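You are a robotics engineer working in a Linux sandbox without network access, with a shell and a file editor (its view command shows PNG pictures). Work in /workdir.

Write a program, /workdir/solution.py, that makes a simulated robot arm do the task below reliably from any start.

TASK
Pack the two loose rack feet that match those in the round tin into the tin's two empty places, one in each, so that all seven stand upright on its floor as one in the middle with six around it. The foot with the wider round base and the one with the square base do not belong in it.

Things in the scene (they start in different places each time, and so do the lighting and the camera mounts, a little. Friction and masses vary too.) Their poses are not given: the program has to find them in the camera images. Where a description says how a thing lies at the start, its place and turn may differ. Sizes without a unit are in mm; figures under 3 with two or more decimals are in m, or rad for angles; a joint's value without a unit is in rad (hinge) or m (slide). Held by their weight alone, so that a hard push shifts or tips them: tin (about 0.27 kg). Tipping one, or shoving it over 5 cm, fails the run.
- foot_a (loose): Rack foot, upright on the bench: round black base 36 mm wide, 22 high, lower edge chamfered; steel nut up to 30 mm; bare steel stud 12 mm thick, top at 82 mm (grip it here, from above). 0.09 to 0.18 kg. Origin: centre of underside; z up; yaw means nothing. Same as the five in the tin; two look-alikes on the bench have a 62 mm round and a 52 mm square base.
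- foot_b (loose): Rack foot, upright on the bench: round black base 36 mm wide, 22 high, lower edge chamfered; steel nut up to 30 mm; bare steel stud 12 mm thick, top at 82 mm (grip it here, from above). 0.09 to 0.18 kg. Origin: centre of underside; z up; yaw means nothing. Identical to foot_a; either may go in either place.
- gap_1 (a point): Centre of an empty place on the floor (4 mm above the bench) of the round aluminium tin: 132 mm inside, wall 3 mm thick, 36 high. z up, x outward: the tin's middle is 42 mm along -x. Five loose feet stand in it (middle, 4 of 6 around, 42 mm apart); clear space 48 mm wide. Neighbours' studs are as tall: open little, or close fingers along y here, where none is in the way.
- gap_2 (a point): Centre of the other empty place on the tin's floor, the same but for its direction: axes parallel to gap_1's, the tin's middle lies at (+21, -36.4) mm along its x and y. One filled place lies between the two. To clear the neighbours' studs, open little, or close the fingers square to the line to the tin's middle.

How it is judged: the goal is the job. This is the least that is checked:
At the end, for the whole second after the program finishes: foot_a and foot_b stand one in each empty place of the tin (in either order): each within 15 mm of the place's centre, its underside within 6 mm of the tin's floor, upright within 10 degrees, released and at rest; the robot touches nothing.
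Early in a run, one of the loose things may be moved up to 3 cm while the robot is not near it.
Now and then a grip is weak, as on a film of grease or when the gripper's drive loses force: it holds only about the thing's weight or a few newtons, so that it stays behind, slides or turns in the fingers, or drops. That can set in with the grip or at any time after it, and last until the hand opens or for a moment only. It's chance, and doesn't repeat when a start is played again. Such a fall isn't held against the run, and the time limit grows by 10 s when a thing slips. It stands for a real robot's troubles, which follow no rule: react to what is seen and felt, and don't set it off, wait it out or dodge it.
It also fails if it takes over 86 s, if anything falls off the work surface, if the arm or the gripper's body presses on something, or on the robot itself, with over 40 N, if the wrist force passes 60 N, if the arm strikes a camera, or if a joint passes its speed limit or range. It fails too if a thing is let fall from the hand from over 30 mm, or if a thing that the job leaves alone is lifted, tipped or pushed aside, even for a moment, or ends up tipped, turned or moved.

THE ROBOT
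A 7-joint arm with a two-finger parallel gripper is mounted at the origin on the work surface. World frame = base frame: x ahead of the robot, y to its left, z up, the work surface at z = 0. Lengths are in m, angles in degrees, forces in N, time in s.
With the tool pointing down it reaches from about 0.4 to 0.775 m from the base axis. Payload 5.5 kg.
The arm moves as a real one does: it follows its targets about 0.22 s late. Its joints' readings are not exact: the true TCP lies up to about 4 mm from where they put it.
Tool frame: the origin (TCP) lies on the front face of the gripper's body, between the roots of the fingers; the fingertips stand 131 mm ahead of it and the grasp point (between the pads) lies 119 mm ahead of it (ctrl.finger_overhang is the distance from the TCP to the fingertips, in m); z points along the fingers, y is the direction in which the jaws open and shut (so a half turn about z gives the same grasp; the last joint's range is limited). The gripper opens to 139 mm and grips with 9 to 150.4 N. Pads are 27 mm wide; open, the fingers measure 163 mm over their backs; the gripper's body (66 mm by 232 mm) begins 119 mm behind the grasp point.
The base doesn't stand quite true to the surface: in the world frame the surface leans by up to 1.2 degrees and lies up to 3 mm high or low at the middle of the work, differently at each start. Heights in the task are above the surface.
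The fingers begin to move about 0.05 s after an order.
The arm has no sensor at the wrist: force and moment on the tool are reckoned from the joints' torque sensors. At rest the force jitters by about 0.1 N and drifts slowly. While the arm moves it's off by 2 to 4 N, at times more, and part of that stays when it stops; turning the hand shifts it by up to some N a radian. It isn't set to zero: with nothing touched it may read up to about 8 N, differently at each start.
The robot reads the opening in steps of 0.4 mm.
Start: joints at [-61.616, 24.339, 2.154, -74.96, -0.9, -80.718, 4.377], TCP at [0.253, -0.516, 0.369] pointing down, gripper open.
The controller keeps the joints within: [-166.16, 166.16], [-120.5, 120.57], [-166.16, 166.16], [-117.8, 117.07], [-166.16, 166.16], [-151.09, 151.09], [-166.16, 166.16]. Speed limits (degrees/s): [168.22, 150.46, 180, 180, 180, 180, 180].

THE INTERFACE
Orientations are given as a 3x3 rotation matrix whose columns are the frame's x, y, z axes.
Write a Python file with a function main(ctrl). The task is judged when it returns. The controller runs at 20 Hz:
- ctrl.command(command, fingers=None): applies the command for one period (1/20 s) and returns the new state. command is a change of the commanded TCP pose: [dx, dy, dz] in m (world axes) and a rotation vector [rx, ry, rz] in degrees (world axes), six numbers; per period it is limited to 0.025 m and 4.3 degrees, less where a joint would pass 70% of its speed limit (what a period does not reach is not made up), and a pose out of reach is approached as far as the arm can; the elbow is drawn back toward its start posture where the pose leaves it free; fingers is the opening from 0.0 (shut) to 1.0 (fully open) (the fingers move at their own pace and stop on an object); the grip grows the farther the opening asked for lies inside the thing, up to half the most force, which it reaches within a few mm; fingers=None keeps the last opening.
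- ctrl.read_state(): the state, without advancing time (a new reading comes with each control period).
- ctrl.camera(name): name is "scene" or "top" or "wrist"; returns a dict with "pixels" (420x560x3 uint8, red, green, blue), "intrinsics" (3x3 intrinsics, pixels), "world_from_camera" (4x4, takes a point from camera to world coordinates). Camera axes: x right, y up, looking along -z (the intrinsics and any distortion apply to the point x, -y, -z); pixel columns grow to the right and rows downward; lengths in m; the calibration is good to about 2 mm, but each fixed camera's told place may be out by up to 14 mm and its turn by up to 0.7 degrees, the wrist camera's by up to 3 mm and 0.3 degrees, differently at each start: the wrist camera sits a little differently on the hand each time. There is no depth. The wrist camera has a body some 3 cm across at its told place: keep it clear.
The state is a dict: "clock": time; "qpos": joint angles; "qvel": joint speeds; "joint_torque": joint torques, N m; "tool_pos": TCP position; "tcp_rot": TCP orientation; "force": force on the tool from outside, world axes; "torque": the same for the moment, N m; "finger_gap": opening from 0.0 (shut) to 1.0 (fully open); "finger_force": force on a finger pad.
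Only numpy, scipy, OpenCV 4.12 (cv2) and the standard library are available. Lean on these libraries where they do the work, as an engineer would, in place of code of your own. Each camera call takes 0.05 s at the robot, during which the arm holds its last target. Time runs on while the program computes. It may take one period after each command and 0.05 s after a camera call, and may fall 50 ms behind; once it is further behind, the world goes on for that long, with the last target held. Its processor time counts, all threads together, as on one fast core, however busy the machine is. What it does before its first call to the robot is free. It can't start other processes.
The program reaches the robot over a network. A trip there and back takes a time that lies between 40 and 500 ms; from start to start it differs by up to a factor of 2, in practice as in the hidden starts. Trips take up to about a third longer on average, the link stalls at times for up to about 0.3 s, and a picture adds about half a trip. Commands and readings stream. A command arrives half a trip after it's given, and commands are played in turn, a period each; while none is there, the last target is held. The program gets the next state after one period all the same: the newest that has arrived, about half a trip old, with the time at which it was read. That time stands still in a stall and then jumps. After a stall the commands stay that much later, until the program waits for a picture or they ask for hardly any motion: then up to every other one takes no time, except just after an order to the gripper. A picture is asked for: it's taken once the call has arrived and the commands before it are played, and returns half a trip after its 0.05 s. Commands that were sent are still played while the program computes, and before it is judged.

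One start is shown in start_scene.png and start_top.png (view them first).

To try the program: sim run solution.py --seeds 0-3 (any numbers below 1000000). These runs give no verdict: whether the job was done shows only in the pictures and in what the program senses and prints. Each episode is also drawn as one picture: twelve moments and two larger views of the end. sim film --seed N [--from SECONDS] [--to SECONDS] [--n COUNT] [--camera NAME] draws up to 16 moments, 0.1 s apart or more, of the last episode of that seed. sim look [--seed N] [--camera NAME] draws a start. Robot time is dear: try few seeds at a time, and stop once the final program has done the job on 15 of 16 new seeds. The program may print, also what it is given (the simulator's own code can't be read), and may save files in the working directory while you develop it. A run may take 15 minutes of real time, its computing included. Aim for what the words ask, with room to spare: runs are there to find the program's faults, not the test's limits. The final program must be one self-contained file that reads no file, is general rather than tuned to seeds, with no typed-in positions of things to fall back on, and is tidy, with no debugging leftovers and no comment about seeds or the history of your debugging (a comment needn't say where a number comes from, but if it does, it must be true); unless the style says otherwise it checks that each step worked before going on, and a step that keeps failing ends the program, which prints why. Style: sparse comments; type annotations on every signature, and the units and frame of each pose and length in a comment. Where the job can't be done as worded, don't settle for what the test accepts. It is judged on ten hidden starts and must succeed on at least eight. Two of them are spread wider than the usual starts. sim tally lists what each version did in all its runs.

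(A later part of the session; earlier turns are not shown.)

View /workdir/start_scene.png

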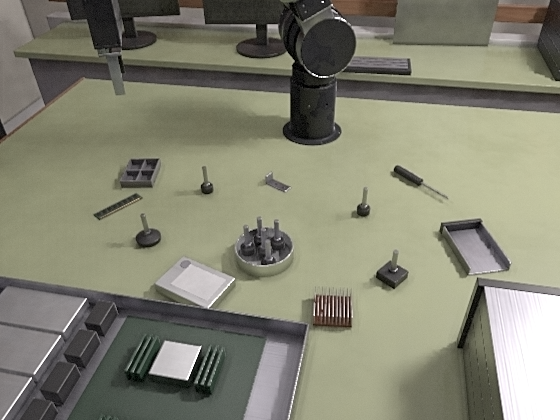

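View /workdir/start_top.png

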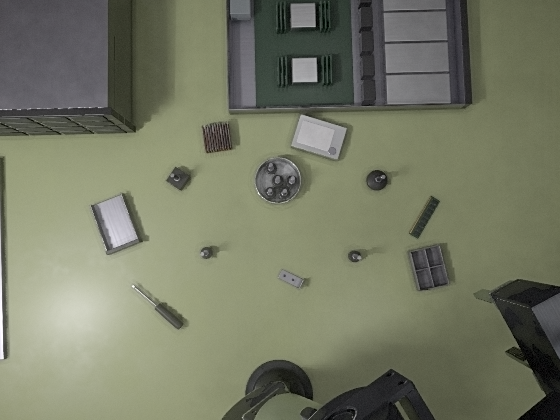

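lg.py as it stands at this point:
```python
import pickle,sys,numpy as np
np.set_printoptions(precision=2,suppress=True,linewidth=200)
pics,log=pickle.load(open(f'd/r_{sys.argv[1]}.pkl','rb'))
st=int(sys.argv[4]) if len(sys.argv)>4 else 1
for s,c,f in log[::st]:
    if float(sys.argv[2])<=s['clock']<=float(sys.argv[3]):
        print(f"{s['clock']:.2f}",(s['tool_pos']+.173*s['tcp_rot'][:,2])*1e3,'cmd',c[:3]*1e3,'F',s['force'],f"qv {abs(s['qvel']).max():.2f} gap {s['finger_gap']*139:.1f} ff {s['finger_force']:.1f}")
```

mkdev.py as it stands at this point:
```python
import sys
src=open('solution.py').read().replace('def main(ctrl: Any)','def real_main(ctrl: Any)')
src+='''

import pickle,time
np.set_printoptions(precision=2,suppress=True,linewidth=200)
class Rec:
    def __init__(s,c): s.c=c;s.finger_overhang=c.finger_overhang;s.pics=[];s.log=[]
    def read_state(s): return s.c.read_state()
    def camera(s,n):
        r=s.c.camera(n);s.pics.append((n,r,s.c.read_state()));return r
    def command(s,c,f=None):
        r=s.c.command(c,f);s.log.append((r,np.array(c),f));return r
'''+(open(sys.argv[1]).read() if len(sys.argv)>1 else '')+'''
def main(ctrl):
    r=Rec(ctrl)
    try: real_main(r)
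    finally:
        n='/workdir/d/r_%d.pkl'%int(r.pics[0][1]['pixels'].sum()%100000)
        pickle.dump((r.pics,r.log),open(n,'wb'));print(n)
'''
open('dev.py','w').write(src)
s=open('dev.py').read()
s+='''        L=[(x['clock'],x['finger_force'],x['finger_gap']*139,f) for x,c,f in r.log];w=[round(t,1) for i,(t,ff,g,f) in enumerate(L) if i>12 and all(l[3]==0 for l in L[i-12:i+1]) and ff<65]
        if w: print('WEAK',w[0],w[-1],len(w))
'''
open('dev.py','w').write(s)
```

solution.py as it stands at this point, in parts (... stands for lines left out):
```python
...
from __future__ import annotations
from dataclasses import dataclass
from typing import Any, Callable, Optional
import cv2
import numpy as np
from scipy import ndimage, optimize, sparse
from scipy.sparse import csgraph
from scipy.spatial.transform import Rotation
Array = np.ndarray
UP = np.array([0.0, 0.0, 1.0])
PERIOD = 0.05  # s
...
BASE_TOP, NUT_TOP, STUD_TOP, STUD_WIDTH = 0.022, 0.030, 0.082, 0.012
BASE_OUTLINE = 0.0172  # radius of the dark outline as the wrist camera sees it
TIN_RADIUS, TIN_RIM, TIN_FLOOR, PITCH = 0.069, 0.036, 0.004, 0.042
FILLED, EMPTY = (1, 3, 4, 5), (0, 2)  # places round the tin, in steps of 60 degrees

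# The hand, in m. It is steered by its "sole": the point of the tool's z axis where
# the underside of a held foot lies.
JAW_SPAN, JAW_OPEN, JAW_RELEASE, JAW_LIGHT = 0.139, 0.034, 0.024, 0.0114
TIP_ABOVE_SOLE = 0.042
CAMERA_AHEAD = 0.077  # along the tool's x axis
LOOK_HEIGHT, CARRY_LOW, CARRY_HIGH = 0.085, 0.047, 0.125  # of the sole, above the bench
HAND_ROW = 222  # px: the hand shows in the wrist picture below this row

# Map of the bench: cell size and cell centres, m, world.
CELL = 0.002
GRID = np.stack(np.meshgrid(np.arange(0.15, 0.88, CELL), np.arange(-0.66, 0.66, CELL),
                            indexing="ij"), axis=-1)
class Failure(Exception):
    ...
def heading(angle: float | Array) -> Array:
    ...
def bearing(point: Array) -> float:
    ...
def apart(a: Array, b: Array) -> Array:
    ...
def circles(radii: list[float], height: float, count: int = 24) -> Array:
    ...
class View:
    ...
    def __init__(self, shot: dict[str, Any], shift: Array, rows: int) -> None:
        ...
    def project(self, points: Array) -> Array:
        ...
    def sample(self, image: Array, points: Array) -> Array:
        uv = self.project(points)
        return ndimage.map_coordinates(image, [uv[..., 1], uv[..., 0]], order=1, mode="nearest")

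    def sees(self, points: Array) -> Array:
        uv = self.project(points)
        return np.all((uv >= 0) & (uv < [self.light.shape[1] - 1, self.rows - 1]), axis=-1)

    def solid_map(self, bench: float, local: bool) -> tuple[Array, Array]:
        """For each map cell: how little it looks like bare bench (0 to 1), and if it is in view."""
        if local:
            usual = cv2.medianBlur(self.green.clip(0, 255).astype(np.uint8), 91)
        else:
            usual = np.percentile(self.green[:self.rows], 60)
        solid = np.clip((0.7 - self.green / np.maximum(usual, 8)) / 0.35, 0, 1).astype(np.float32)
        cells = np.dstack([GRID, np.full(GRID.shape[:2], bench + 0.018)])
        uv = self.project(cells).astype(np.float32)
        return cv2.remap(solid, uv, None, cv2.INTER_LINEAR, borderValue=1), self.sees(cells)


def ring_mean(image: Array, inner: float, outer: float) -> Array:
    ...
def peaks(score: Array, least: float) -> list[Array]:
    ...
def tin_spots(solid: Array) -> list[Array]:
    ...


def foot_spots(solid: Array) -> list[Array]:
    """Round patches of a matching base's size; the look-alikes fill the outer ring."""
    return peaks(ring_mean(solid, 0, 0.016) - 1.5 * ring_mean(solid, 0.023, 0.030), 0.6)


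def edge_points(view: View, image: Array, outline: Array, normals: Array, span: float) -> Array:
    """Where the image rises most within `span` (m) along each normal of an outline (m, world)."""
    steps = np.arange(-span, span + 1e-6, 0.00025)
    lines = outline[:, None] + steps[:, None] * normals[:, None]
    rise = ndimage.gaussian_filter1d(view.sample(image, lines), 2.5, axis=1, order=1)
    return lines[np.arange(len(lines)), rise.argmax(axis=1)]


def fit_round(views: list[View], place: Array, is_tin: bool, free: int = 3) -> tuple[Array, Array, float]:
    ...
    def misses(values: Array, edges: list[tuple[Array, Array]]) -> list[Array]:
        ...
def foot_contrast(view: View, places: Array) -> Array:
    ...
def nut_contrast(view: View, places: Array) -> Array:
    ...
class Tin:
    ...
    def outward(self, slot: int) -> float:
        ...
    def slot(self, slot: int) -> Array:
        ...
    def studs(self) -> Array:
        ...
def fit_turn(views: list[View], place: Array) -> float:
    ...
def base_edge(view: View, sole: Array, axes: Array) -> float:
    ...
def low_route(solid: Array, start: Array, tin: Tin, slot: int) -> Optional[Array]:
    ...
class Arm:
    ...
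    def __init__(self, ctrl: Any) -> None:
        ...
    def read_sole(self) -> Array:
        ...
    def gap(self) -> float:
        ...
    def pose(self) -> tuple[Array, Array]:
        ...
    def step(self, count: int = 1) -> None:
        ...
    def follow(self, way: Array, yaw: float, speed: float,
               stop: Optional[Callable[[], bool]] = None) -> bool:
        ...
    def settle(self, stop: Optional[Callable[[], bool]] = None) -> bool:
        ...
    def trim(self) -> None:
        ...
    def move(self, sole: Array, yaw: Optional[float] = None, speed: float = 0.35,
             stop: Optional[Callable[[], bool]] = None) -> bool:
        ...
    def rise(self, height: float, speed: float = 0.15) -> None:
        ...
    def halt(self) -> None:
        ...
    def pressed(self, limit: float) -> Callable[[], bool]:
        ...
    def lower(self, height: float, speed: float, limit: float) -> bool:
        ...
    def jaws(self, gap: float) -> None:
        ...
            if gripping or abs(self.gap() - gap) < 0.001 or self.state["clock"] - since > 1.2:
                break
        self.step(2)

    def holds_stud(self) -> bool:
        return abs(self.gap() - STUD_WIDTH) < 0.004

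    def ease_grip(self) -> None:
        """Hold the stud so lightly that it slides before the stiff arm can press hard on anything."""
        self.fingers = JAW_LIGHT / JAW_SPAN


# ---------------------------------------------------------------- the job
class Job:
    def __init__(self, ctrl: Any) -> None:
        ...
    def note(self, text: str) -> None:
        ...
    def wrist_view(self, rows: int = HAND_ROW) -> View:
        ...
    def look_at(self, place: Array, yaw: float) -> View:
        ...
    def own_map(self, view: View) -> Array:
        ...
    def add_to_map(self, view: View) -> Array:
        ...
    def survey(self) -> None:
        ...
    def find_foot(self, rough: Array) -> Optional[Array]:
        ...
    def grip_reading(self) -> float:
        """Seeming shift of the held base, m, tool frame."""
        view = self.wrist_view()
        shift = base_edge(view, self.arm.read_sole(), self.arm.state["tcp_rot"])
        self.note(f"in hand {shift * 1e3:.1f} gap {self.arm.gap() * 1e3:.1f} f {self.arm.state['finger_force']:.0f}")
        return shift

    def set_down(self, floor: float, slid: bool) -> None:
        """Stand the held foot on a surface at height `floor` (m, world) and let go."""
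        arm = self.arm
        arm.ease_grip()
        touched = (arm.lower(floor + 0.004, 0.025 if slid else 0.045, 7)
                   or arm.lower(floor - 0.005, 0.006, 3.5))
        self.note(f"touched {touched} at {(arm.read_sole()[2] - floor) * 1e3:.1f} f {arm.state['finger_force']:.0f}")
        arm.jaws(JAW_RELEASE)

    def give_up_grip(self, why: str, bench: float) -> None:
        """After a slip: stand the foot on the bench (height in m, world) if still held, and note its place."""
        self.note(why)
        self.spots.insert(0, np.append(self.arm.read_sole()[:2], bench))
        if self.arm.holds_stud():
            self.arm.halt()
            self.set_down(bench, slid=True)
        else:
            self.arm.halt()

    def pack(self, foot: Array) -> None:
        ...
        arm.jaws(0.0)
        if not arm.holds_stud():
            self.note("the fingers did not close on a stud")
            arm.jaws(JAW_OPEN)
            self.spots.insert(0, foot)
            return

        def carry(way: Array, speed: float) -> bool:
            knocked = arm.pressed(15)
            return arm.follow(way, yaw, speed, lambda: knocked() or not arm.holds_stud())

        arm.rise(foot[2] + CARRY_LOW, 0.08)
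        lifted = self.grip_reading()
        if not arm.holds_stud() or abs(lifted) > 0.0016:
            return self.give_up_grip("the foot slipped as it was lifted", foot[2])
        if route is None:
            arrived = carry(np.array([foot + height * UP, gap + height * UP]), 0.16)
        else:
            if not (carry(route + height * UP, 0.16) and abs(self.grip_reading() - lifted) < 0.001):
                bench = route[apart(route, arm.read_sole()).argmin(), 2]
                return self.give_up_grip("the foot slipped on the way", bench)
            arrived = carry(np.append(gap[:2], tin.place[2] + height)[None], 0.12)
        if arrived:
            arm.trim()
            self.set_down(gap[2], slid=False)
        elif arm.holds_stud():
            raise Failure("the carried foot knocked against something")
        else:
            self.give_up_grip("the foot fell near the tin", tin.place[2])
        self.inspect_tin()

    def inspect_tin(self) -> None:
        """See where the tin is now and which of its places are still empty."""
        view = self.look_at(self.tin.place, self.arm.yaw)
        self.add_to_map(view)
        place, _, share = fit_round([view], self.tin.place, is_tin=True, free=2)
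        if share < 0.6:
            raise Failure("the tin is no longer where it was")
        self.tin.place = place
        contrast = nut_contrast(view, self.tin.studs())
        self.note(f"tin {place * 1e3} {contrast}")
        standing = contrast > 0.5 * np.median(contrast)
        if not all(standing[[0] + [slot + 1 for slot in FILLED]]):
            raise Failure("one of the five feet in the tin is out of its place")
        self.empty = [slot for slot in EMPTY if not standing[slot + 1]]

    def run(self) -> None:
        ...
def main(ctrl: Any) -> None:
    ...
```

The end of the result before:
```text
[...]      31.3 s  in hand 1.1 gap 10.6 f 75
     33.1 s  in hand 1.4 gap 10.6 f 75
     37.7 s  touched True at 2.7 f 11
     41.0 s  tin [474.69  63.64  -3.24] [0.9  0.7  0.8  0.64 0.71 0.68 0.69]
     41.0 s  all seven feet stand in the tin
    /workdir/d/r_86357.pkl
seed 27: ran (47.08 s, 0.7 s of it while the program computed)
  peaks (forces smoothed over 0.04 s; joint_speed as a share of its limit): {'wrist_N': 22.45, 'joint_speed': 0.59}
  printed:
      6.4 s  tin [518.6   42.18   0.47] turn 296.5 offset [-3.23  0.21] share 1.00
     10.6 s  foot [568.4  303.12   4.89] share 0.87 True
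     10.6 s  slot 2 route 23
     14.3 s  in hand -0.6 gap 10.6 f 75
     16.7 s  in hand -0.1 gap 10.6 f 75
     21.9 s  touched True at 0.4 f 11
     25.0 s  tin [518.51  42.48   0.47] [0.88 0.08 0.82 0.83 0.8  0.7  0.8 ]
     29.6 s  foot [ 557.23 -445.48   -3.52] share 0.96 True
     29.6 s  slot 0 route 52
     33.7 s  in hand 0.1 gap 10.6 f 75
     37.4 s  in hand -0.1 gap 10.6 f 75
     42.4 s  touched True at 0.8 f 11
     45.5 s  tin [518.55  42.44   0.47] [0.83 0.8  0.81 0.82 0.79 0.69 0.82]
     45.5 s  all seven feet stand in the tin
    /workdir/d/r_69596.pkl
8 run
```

```bash
cd /workdir; python3 lg.py 39407 32.7 34.8; python3 lg.py 40718 12.5 13.6 2; sim tally
```

```text
32.73 [ 556.78 -284.15    9.85] cmd [0. 0. 0.] F [-4.23  3.54 -0.55] qv 0.74 gap 34.1 ff 0.0
32.77 [ 557.1  -284.28    9.83] cmd [0. 0. 0.] F [-4.08  3.08 -0.28] qv 0.46 gap 34.1 ff 0.0
32.82 [ 557.29 -284.34    9.85] cmd [0. 0. 0.] F [-4.72  2.93 -0.09] qv 0.41 gap 34.1 ff 0.0
32.88 [ 557.43 -284.43    9.82] cmd [0. 0. 0.] F [-4.73  2.95  0.03] qv 0.36 gap 34.1 ff 0.0
32.91 [ 557.52 -284.44    9.81] cmd [0. 0. 0.] F [-4.81  2.92 -0.06] qv 0.43 gap 34.1 ff 0.0
32.96 [ 557.6  -284.48    9.8 ] cmd [0. 0. 0.] F [-4.96  2.96 -0.03] qv 0.35 gap 34.1 ff 0.0
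33.02 [ 557.69 -284.52    9.76] cmd [0. 0. 0.] F [-4.91  2.97  0.02] qv 0.42 gap 34.1 ff 0.0
33.08 [ 557.72 -284.53    9.67] cmd [0. 0. 0.] F [-4.44  2.98 -0.07] qv 0.42 gap 30.8 ff 0.0
33.12 [ 557.72 -284.53    9.57] cmd [0. 0. 0.] F [-4.54  2.81 -0.16] qv 0.35 gap 20.2 ff 0.0
33.17 [ 557.73 -284.62    9.53] cmd [0. 0. 0.] F [-4.4   2.43  2.87] qv 0.64 gap 10.6 ff 75.3
33.23 [ 557.72 -284.66    9.52] cmd [0. 0. 0.] F [-4.96  3.92  5.69] qv 0.36 gap 10.6 ff 75.2
33.27 [ 557.76 -284.69    9.52] cmd [0. 0. 0.] F [-5.25  4.24  7.09] qv 0.29 gap 10.6 ff 75.2
33.32 [ 557.79 -284.68    9.52] cmd [0.   0.   0.06] F [-5.35  4.48  8.06] qv 0.28 gap 10.6 ff 75.2
33.38 [ 557.87 -284.67    9.46] cmd [0.   0.   0.26] F [-3.56  3.19 -0.53] qv 0.41 gap 11.4 ff 17.6
33.42 [ 557.95 -284.59    9.43] cmd [0.   0.   0.67] F [-3.91  3.65 -0.04] qv 0.40 gap 11.7 ff 4.0
33.48 [ 557.95 -284.59    9.41] cmd [0.   0.   1.26] F [-3.97  3.51  0.44] qv 0.40 gap 11.7 ff 3.1
33.52 [ 557.89 -284.53    9.35] cmd [0.   0.   1.96] F [-4.15  3.17  0.49] qv 0.30 gap 11.7 ff 3.0
33.58 [ 557.75 -284.5     9.25] cmd [0.   0.   2.66] F [-4.2   3.41  0.63] qv 0.31 gap 11.7 ff 2.9
33.62 [ 557.73 -284.5     9.2 ] cmd [0.   0.   3.25] F [-3.93  3.28  0.47] qv 0.32 gap 11.7 ff 2.9
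33.67 [ 557.77 -284.49    9.2 ] cmd [0.   0.   3.65] F [-3.99  3.28  0.46] qv 0.39 gap 11.7 ff 2.9
33.73 [ 557.45 -284.37    9.32] cmd [0.   0.   3.86] F [-3.6   3.09 -0.26] qv 2.53 gap 11.7 ff 2.9
33.77 [ 556.61 -283.99   10.02] cmd [0.   0.   3.92] F [-3.69  3.32 -1.54] qv 4.41 gap 11.7 ff 2.9
33.82 [ 556.25 -283.8    11.35] cmd [0.   0.   3.92] F [-3.6   3.88 -1.64] qv 5.24 gap 11.7 ff 2.9
33.87 [ 556.28 -283.83   13.82] cmd [0.   0.   3.92] F [-3.54  3.82 -2.09] qv 6.34 gap 11.7 ff 2.9
33.92 [ 556.66 -284.03   17.65] cmd [0.   0.   3.86] F [-3.36  3.4  -1.61] qv 7.41 gap 11.7 ff 2.9
33.97 [ 556.96 -284.19   20.76] cmd [0.   0.   3.65] F [-3.09  2.62 -1.5 ] qv 8.05 gap 11.7 ff 2.9
34.02 [ 557.3  -284.35   25.36] cmd [0.   0.   3.25] F [-3.76  3.05 -0.88] qv 8.66 gap 11.7 ff 2.9
34.08 [ 557.5  -284.47   29.37] cmd [0.   0.   2.66] F [-3.93  3.27 -0.65] qv 8.89 gap 11.7 ff 2.9
34.12 [ 557.63 -284.52   33.32] cmd [0.   0.   1.96] F [-4.56  3.11 -1.15] qv 9.06 gap 11.7 ff 2.9
34.17 [ 557.71 -284.54   37.16] cmd [0.   0.   1.26] F [-4.2   3.26 -1.05] qv 9.12 gap 11.7 ff 2.9
34.23 [ 557.71 -284.55   40.84] cmd [0.   0.   0.67] F [-3.34  3.83 -1.7 ] qv 8.74 gap 11.7 ff 2.9
34.27 [ 557.74 -284.56   44.29] cmd [0.   0.   0.26] F [-2.92  4.06 -0.78] qv 7.97 gap 11.4 ff 2.9
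34.33 [ 557.78 -284.59   47.39] cmd [0.   0.   0.06] F [-4.38  3.93 -0.32] qv 6.94 gap 6.6 ff 0.1
34.38 [ 557.78 -284.63   50.01] cmd [0. 0. 0.] F [-3.51  3.84  0.11] qv 5.69 gap 2.2 ff 0.0
34.42 [ 557.76 -284.65   51.78] cmd [0. 0. 0.] F [-3.72  3.31 -0.49] qv 4.66 gap 1.1 ff 0.0
34.48 [ 557.71 -284.62   53.57] cmd [0. 0. 0.] F [-3.02  2.91 -0.71] qv 3.13 gap 0.4 ff 0.0
34.52 [ 557.62 -284.56   54.53] cmd [0. 0. 0.] F [-3.8   3.87 -0.2 ] qv 2.20 gap 0.4 ff 0.0
34.58 [ 557.49 -284.49   55.07] cmd [0. 0. 0.] F [-4.18  3.69 -0.04] qv 1.43 gap 0.4 ff 0.0
34.62 [ 557.37 -284.41   55.34] cmd [0. 0. 0.] F [-4.33  3.4  -0.16] qv 0.89 gap 0.4 ff 0.0
34.67 [ 557.28 -284.37   55.47] cmd [0. 0. 0.] F [-4.53  3.45 -0.34] qv 0.64 gap 0.4 ff 0.0
12.53 [ 639.72 -239.55   -1.58] cmd [0. 0. 0.] F [ 0.03 -1.56  1.32] qv 0.86 gap 34.1 ff 0.0
12.62 [ 639.98 -239.63   -1.65] cmd [0. 0. 0.] F [-0.07 -1.79  1.51] qv 0.89 gap 34.1 ff 0.0
12.72 [ 640.05 -239.66   -1.79] cmd [0. 0. 0.] F [ 0.16 -1.84  1.12] qv 0.83 gap 18.0 ff 0.0
12.82 [ 639.95 -239.73   -1.98] cmd [0. 0. 0.] F [-0.02 -1.8   8.86] qv 0.77 gap 10.6 ff 75.2
12.93 [ 640.02 -239.84   -2.01] cmd [0.   0.   0.06] F [-1.31 -0.93 14.76] qv 0.75 gap 10.6 ff 75.2
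13.03 [ 639.7  -239.72   -2.44] cmd [0.   0.   0.67] F [ 0.17 -2.09  4.74] qv 0.75 gap 11.0 ff 43.3
13.12 [ 639.47 -239.61   -2.66] cmd [0.   0.   1.96] F [-0.27 -2.37  4.18] qv 0.78 gap 11.0 ff 42.8
13.22 [ 639.4  -239.35   -2.51] cmd [0.   0.   3.25] F [-0.1  -2.02 -0.34] qv 0.88 gap 11.0 ff 42.8
13.32 [ 639.29 -239.15   -1.4 ] cmd [0.   0.   3.86] F [ 0.31 -1.68 -1.07] qv 3.12 gap 11.0 ff 42.8
13.41 [ 638.43 -238.89    1.15] cmd [0.   0.   3.92] F [-0.25 -1.15 -1.28] qv 5.04 gap 11.0 ff 42.8
13.52 [ 638.88 -239.16    7.48] cmd [0.   0.   3.86] F [-0.43 -1.08 -1.94] qv 7.18 gap 11.0 ff 42.8
version 1, probe.py: 1 runs, on seeds 1; peak wrist force 0 N, highest fall 0 mm, largest shift of a thing to be left alone 0 mm
version 2, probe.py: 3 runs, on seeds 2-4; peak wrist force 3 N, highest fall 0 mm, largest shift of a thing to be left alone 0 mm
version 3, dev.py: 2 runs, on seeds 2-3; peak wrist force 60 N, highest fall 0 mm, largest shift of a thing to be left alone 0 mm
version 4, dev.py: 1 runs, on seeds 4; peak wrist force 3 N, highest fall 0 mm, largest shift of a thing to be left alone 0 mm
version 5, dev.py: 1 runs, on seeds 5; peak wrist force 43 N, highest fall 0 mm, largest shift of a thing to be left alone 0 mm
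version 6, dev.py: 4 runs, on seeds 2,5,8,16; peak wrist force 24 N, highest fall 0 mm, largest shift of a thing to be left alone 0 mm
version 7, dev.py: 8 runs, on seeds 20-27; peak wrist force 26 N, highest fall 0 mm, largest shift of a thing to be left alone 0 mm
The program as it stands hasn't run.
```

```bash
cd /workdir; cat > ed.py <<'E'
s=open('solution.py').read()
def cut(a,b,new):
    global s
    i=s.index(a);j=s.index(b,i);s=s[:i]+new+s[j:]
def rep(a,b):
    global s
    assert a in s,a
    s=s.replace(a,b)
def save(): open('solution.py','w').write(s)
E
python3 - <<'E'
from ed import *
rep('''    def ease_grip(''','''    def holds_firmly(self) -> bool:
        return self.holds_stud() and self.state["finger_force"] > FIRM_GRIP

    def ease_grip(''')
rep("TIP_ABOVE_SOLE = 0.042\n","FIRM_GRIP = 55.0  # N; shut on a stud the fingers press with 75\nTIP_ABOVE_SOLE = 0.042\n")
rep("arm.lower(floor + 0.004, 0.025 if slid else 0.045, 7)","arm.lower(min(floor + 0.005, arm.sole[2]), 0.045, 7)")
rep(", slid: bool","");rep(", slid=False","")
cut('''        self.spots.insert(0, np.append(self.arm.read_sole()''','''    def pack''','''        lost_at = self.arm.read_sole()
        self.arm.settle()
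        if self.arm.holds_stud():
            lost_at = self.arm.read_sole()
            self.set_down(bench)
        self.spots.insert(0, np.append(lost_at[:2], bench))

''')
cut("        def carry(","    def inspect_tin",'''        def carry(way: Array, to_yaw: float, speed: float, held: Callable[[], bool]) -> bool:
            knocked = arm.pressed(20)
            return arm.follow(way, to_yaw, speed, lambda: knocked() or not held())

        if not (carry(foot[None] + CARRY_LOW * UP, arm.yaw, 0.08, arm.holds_firmly)
                and abs(lifted := self.grip_reading()) < 0.002):
            return self.give_up_grip("the grip failed as the foot was lifted", foot[2])
        if route is None:
            arrived = carry(np.array([foot + height * UP, gap + height * UP]), yaw, 0.16, arm.holds_stud)
        else:
            if not (carry(route + height * UP, yaw, 0.16, arm.holds_firmly)
                    and abs(self.grip_reading() - lifted) < 0.0012):
                bench = route[apart(route, arm.sole).argmin(), 2]
                return self.give_up_grip("the grip failed on the way", bench)
            arrived = carry(np.append(gap[:2], tin.place[2] + height)[None], yaw, 0.12, arm.holds_stud)
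        if arrived:
            arm.trim()
            self.set_down(gap[2])
        elif arm.holds_stud():
            raise Failure("the carried foot knocked against something")
        else:
            self.give_up_grip("the foot fell near the tin", tin.place[2])
        self.inspect_tin()

''')
save()
E
cat > inj.py <<'E'
_cmd=Rec.command
def command(s,c,f=None):
    d=s.__dict__;d.setdefault('n',0);d.setdefault('left',0);d.setdefault('run',0)
    d['run']=d['run']+1 if f==0 and np.hypot(c[0],c[1])>0.004 else 0
    if d['run']==10 and d['n']<3: d['n']+=1;d['left']=12;print('INJECT',s.read_state()['clock'],np.hypot(c[0],c[1])*20)
    if d['left']>0 and f==0: d['left']-=1;f=0.0121/0.139
    return _cmd(s,c,f)
Rec.command=command
E
python3 mkdev.py inj.py; sim run dev.py --seeds 20,27 | grep -v "drawn"
```

```text
seed 20: ran (53.45 s, 1.16 s of it while the program computed)
  peaks (forces smoothed over 0.04 s; joint_speed as a share of its limit): {'wrist_N': 3.48, 'joint_speed': 0.49}
  printed:
      6.3 s  tin [577.23 -31.15   2.74] turn 8.0 offset [-0.45  1.48] share 1.00
      8.7 s  feet [(array([540.45, 300.  ,   2.74]), np.float64(0.9895833333333334), np.float32(0.5843704))]
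     10.4 s  foot [539.98 299.99  -1.23] share 0.90 True
     10.4 s  slot 2 route 33
     14.3 s  in hand 0.6 gap 10.6 f 75
    INJECT 15.2083 0.15771633812832397
     15.5 s  the grip failed on the way
     18.5 s  feet [(array([540.93, 220.99,   0.63]), np.float64(1.0), np.float32(0.6480286))]
     20.4 s  foot [540.78 221.04   0.37] share 0.96 True
     20.4 s  slot 2 route 23
     24.6 s  in hand 0.7 gap 10.6 f 75
    INJECT 25.625 0.1575555214048795
     25.9 s  the grip failed on the way
     28.9 s  feet []
     30.6 s  feet [(array([436.35, 343.32,   2.74]), np.float64(1.0), np.float32(0.6217487))]
     32.6 s  foot [436.18 343.41  -1.69] share 0.88 True
     32.6 s  slot 2 route 38
     37.2 s  in hand 0.9 gap 10.6 f 75
    INJECT 38.1583 0.1596223533969104
     38.4 s  the grip failed on the way
     43.2 s  touched False at -4.7 f 0
     46.3 s  feet []
     48.4 s  feet [(array([331.66,  -3.68,   2.74]), np.float64(0.620253164556962), np.float32(0.08170509)), (array([292.28,  13.55,   2.74]), np.float64(0.5897435897435898), np.float32(0.0034508705))]
     49.6 s  feet [(array([329.9 ,  -5.61,   2.74]), np.float64(0.6419753086419753), np.float32(0.14762282)), (array([293.42,  13.84,   2.74]), np.float64(0.55), np.float32(0.107171535))]
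     51.7 s  feet [(array([212.12, 319.02,   2.74]), np.float64(0.7294117647058823), np.float32(0.033205986))]
    Stopped: too many tries went wrong
    /workdir/d/r_64757.pkl
    WEAK 16.5 27.4 26
seed 27: ran (84.7 s, 1.44 s of it while the program computed)
  peaks (forces smoothed over 0.04 s; joint_speed as a share of its limit): {'wrist_N': 22.62, 'joint_speed': 0.59}
  printed:
      6.4 s  tin [518.68  42.2    0.43] turn 296.5 offset [-3.2   0.24] share 1.00
      8.8 s  feet [(array([568.58, 302.85,   0.43]), np.float64(1.0), np.float32(0.8720672))]
     10.6 s  foot [568.4  303.1    5.18] share 0.88 True
     10.6 s  slot 2 route 23
     14.4 s  in hand -0.4 gap 10.6 f 75
    INJECT 15.3583 0.15781642488480785
     15.6 s  the grip failed on the way
     18.6 s  feet [(array([533.55, 233.88,   2.37]), np.float64(0.9791666666666666), np.float32(0.84898067))]
     20.1 s  foot [533.46 234.13   3.81] share 0.92 True
     20.1 s  slot 2 route 15
     23.9 s  in hand -0.0 gap 10.6 f 75
    INJECT 24.7667 0.14567938576480366
     25.0 s  the grip failed on the way
     28.1 s  feet [(array([569.56, 167.72,   0.68]), np.float64(1.0), np.float32(0.80397785))]
     29.9 s  foot [569.23 168.05   3.7 ] share 0.81 True
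     29.9 s  slot 2 route 7
     33.8 s  in hand 0.1 gap 10.6 f 75
     35.2 s  in hand -0.0 gap 10.6 f 75
     40.5 s  touched True at 1.1 f 11
     44.0 s  tin [518.47  42.53   0.43] [0.88 0.08 0.83 0.86 0.8  0.73 0.79]
     46.6 s  feet [(array([ 557.06, -445.54,    0.43]), np.float64(1.0), np.float32(0.8550956))]
     48.5 s  foot [ 557.2  -445.51   -3.3 ] share 0.90 True
     48.5 s  slot 0 route 52
     51.5 s  the grip failed as the foot was lifted
     53.2 s  touched True at 0.1 f 11
     56.5 s  feet [(array([ 557.83, -446.37,   -3.3 ]), np.float64(1.0), np.float32(0.8792734))]
     58.2 s  foot [ 557.81 -446.16   -4.04] share 0.92 True
     58.2 s  slot 0 route 52
     62.1 s  in hand -1.0 gap 10.6 f 75
    INJECT 63.0917 0.15812917481201935
     63.3 s  the grip failed on the way
     66.0 s  feet [(array([ 566.42, -369.2 ,   -2.81]), np.float64(1.0), np.float32(0.8931482))]
     67.7 s  foot [ 566.33 -368.87   -3.63] share 0.94 True
     67.7 s  slot 0 route 43
     71.5 s  in hand -1.0 gap 10.6 f 75
     74.6 s  in hand -1.1 gap 10.6 f 75
     79.9 s  touched True at -0.2 f 11
     83.0 s  tin [518.57  42.4    0.43] [0.87 0.82 0.82 0.81 0.81 0.68 0.81]
     83.0 s  all seven feet stand in the tin
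    /workdir/d/r_69596.pkl
    WEAK 16.6 64.9 49
2 run
```

```bash
cd /workdir; python3 lg.py 64757 38 40 2; python3 - <<'E'
import pickle,cv2,numpy as np
pics,log=pickle.load(open('d/r_64757.pkl','rb'))
ims=[c['pixels'][:280,:,::-1] for t,c,s in pics if 28<s['clock']<30 or 45<s['clock']<47]
cv2.imwrite('m.png',cv2.resize(np.vstack(ims),None,fx=2.5,fy=2.5,interpolation=cv2.INTER_CUBIC))
E
sim film --seed 20 --from 25.5 --to 29 --n 12 --camera wrist; ls -t pics | head -3
```

View /workdir/m.png

```text
38.07 [436.87 331.73  45.39] cmd [ 0.32 -7.97  0.12] F [-0.68 -3.39 -1.02] qv 15.95 gap 10.6 ff 75.2
38.16 [437.43 320.48  45.59] cmd [ 1.75 -7.79  0.12] F [-1.16 -3.78 -0.74] qv 20.25 gap 10.6 ff 75.2
38.26 [437.99 306.63  46.23] cmd [ 4.01 -6.89  0.1 ] F [-0.54 -4.44 -0.32] qv 22.30 gap 10.6 ff 75.2
38.37 [438.67 290.82  46.79] cmd [ 5.1  -6.13  0.09] F [-0.63 -4.84 -0.87] qv 23.37 gap 11.0 ff 32.3
38.47 [440.96 275.83  47.41] cmd [0. 0. 0.] F [-2.14 -4.05 -0.05] qv 23.33 gap 12.1 ff 0.0
38.55 [445.33 263.93  48.06] cmd [0. 0. 0.] F [-1.5  -2.97 -0.21] qv 23.20 gap 12.1 ff 0.0
38.67 [452.93 249.27  48.54] cmd [0. 0. 0.] F [-0.99 -5.57  0.11] qv 14.04 gap 12.1 ff 0.0
38.77 [456.4  243.68  47.91] cmd [0. 0. 0.] F [-1.4  -4.92  0.31] qv 6.98 gap 12.1 ff 0.0
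38.86 [457.37 241.82  47.32] cmd [0. 0. 0.] F [-1.81 -3.91 -0.23] qv 3.65 gap 12.1 ff 0.0
38.97 [457.62 241.6   47.06] cmd [0. 0. 0.] F [-1.49 -3.49 -0.52] qv 2.15 gap 11.7 ff 0.0
39.06 [457.83 241.76  46.86] cmd [ 0.    0.   -0.15] F [-2.09 -3.83 -0.27] qv 1.84 gap 2.2 ff 0.0
39.17 [458.05 241.6   46.62] cmd [ 0.    0.   -0.71] F [-2.22 -4.86  0.28] qv 1.80 gap 0.7 ff 0.0
39.27 [457.82 241.19  46.46] cmd [ 0.   0.  -1.5] F [-2.26 -4.94  0.33] qv 1.72 gap 9.9 ff 0.0
39.37 [457.53 240.86  46.5 ] cmd [ 0.    0.   -2.06] F [-1.89 -5.09 -0.11] qv 1.67 gap 11.4 ff 0.0
39.47 [457.74 240.88  45.9 ] cmd [ 0.    0.   -2.21] F [-2.01 -4.63 -0.13] qv 2.39 gap 11.4 ff 0.0
39.57 [458.22 241.17  44.61] cmd [ 0.    0.   -2.21] F [-2.72 -3.67  0.79] qv 3.92 gap 11.4 ff 0.0
39.66 [458.53 241.32  42.16] cmd [ 0.    0.   -2.21] F [-1.97 -3.26  0.63] qv 5.02 gap 11.4 ff 0.0
39.77 [458.28 241.15  37.43] cmd [ 0.    0.   -2.21] F [-0.95 -3.51  0.61] qv 5.64 gap 11.4 ff 0.0
39.87 [457.97 240.89  32.54] cmd [ 0.    0.   -2.21] F [-1.39 -3.68  1.36] qv 5.83 gap 11.4 ff 0.0
39.97 [457.89 240.81  27.95] cmd [ 0.    0.   -2.18] F [-0.72 -4.    0.92] qv 6.02 gap 11.4 ff 0.0
picture: /workdir/pics/part_1_20.png
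part_1_20.png
film_22_27.png
film_22_20.png
```

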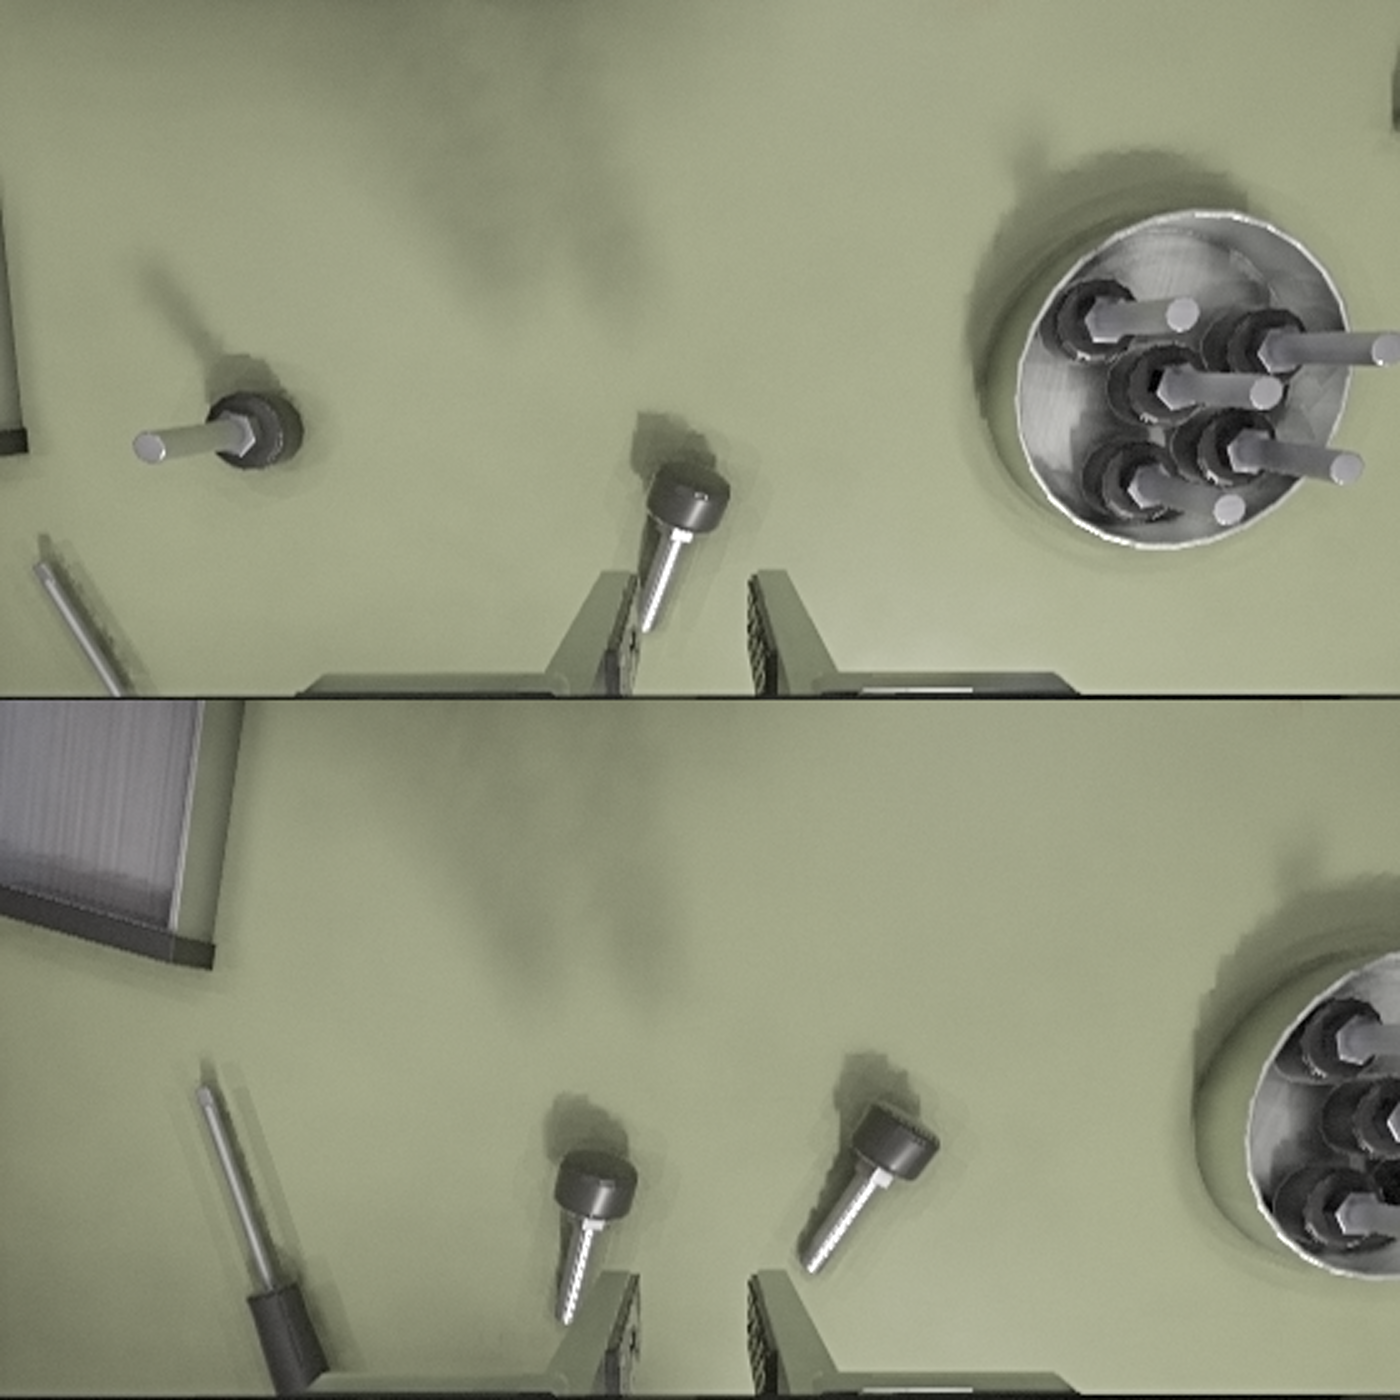

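```bash
cd /workdir; python3 - <<'E'
from ed import *
rep('''def edge_points(''','''def lying_foot(view: View, solid: Array, near: Array) -> Optional[tuple[Array, float]]:
    """A toppled foot within 0.13 m of `near` (m, world), seen in `view` and its map `solid`.

    Gives the middle of its base (m, world, at bench height) and the way its stud points (rad, world).
    """
    def patch(along: tuple[float, float], across: list[float], height: float) -> Array:
        return np.array([[u, side * v, height] for u in np.linspace(*along, 6)
                         for v in across for side in (-1, 1)])

    # In m from the middle of the base, x along the stud.
    base = patch((-0.009, 0.007), [0.005, 0.010, 0.014], 0.020)
    stud = patch((0.020, 0.064), [0.002], 0.012)
    around = np.vstack([patch((-0.012, 0.010), [0.022], 0.018), patch((0.020, 0.066), [0.011], 0.010),
                        patch((-0.019, -0.017), [0.008], 0.012), patch((0.076, 0.080), [0.003], 0.006)])
    image = view.solid(local=False, blur=0.8)

    def match(poses: Array) -> Array:
        turn = poses[..., 2:] / 50
        origin = np.stack([poses[..., 0] / 1e3, poses[..., 1] / 1e3, near[2] + 0 * turn[..., 0]], axis=-1)
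        on_base, on_stud, outside = (
            view.sample(image, origin[..., None, :] + part[:, :1] * heading(turn)
                        + part[:, 1:2] * heading(turn + np.pi / 2) + part[:, 2:] * UP).mean(axis=-1)
            for part in (base, stud, around))
        return 0.5 * (on_base + on_stud) - outside

    lumps = peaks(np.where(apart(GRID, near) < 0.13,
                           ring_mean(solid, 0, 0.012) - 1.5 * ring_mean(solid, 0.024, 0.032), 0), 0.4)
    best, found = 0.6, None
    for lump in lumps:
        # Poses in mm, mm and fiftieths of a radian, so that the three weigh alike.
        tried = np.array([[*lump[:2] * 1e3, turn] for turn in np.arange(0, 100 * np.pi, 4)])
        start = tried[match(tried).argmax()]
        fit = optimize.minimize(lambda pose: -match(pose), start, method="Nelder-Mead", options={
            "initial_simplex": start + 3 * np.eye(4, 3), "xatol": 0.2, "fatol": 0.005})
        print("lying", lump, fit.x, fit.fun)
        if -fit.fun > best:
            best, found = -fit.fun, (np.append(fit.x[:2] / 1e3, near[2]), fit.x[2] / 50)
    return found


def edge_points(''')
cut("    def solid_map(","        cells = np.dstack",'''    def solid(self, local: bool, blur: float = 0.0) -> Array:
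        """How little each pixel looks like bare bench, 0 to 1; `blur` is in px."""
        if local:
            usual = cv2.medianBlur(self.green.clip(0, 255).astype(np.uint8), 91)
        else:
            usual = np.percentile(self.green[:self.rows], 60)
        solid = np.clip((0.7 - self.green / np.maximum(usual, 8)) / 0.35, 0, 1).astype(np.float32)
        return ndimage.gaussian_filter(solid, blur)

    def solid_map(self, bench: float, local: bool) -> tuple[Array, Array]:
        """`solid` for each map cell and whether the cell is in view; `bench` is its height (m, world)."""
        solid = self.solid(local)
''')
save()
E
cat > t.py <<'E'
import pickle,numpy as np,glob,cv2,solution,time
from solution import *
np.set_printoptions(precision=3,suppress=True,linewidth=220)
pics,log=pickle.load(open('d/r_64757.pkl','rb'));ims=[]
for t,c,s in pics[1:]:
    if s['finger_gap']<.2:continue
    v=View(c,np.zeros(3),222);so,seen=v.solid_map(0,False);so=np.where(seen,so,np.float32(.3))
    t0=time.time();r=lying_foot(v,so,v.eye*[1,1,0]);print(s['clock'],r,time.time()-t0)
    if r:
        i=cv2.resize(np.hstack([c['pixels'][:260,:,::-1],cv2.cvtColor((v.solid(False)[:260]*255).astype(np.uint8),8)]),None,fx=1.7,fy=1.7)
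        for p in (r[0]+.02*UP,r[0]+.0696*heading(r[1])+.006*UP):cv2.circle(i,tuple((v.project(p)*1.7).round().astype(int)),2,(0,0,255),-1)
        ims.append(i)
cv2.imwrite('m.png',np.vstack(ims))
E
python3 t.py
```

View /workdir/m.png

```text
3.4833 None 0.030605792999267578
6.5583 None 0.027021169662475586
lying [0.538 0.302 0.   ] [537.564 302.602 261.372] -0.5261592268943787
lying [0.444 0.348 0.   ] [441.697 345.647 199.01 ] -0.4818575978279114
9.0 None 0.05924081802368164
lying [0.542 0.302 0.   ] [540.69  301.926 210.579] -0.5607741475105286
10.6167 None 0.044838905334472656
lying [0.54 0.22 0.  ] [537.646 222.613 282.513] -0.5297055840492249
18.725 None 0.0460515022277832
lying [0.542 0.224 0.   ] [541.544 222.681 206.438] -0.5662059783935547
20.6167 None 0.04247713088989258
lying [0.462 0.15  0.   ] [465.946 148.385 158.002] -0.8386784791946411
29.1333 (array([0.466, 0.148, 0.   ]), np.float64(3.1600366167124743)) 0.043854475021362305
lying [0.434 0.344 0.   ] [432.876 344.913 282.692] -0.5239369869232178
30.9833 None 0.04210472106933594
lying [0.438 0.346 0.   ] [437.06  345.982 218.89 ] -0.5584623217582703
lying [0.396 0.464 0.   ] [396.205 467.746   0.085] -0.6031912565231323
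32.925 (array([0.396, 0.468, 0.   ]), np.float64(0.0016908439114337234)) 0.05901169776916504
lying [0.382 0.256 0.   ] [387.317 253.954 167.95 ] -0.9174536466598511
lying [0.462 0.148 0.   ] [464.584 146.341 153.845] -0.9137943983078003
46.575 (array([0.387, 0.254, 0.   ]), np.float64(3.3589939997189835)) 0.054325103759765625
lying [ 0.33  -0.004  0.   ] [331.829  -7.419 144.066] -0.8303674459457397
lying [0.288 0.014 0.   ] [285.07   14.627 283.431] -0.8102203011512756
48.675 (array([ 0.332, -0.007,  0.   ]), np.float64(2.8813285054290474)) 0.06305170059204102
lying [ 0.33  -0.004  0.   ] [333.991  -6.939 127.899] -0.822071373462677
lying [0.29  0.014 0.   ] [284.858  14.191 283.952] -0.7926055788993835
49.8833 (array([ 0.334, -0.007,  0.   ]), np.float64(2.5579802785849144)) 0.04718637466430664
lying [0.214 0.318 0.   ] [214.126 322.814  25.558] -0.5437823534011841
lying [0.262 0.358 0.   ] [261.405 356.045 201.343] -0.5256451964378357
lying [0.238 0.338 0.   ] [250.77  345.351 182.147] -0.5376253128051758
51.975 None 0.07695603370666504
```

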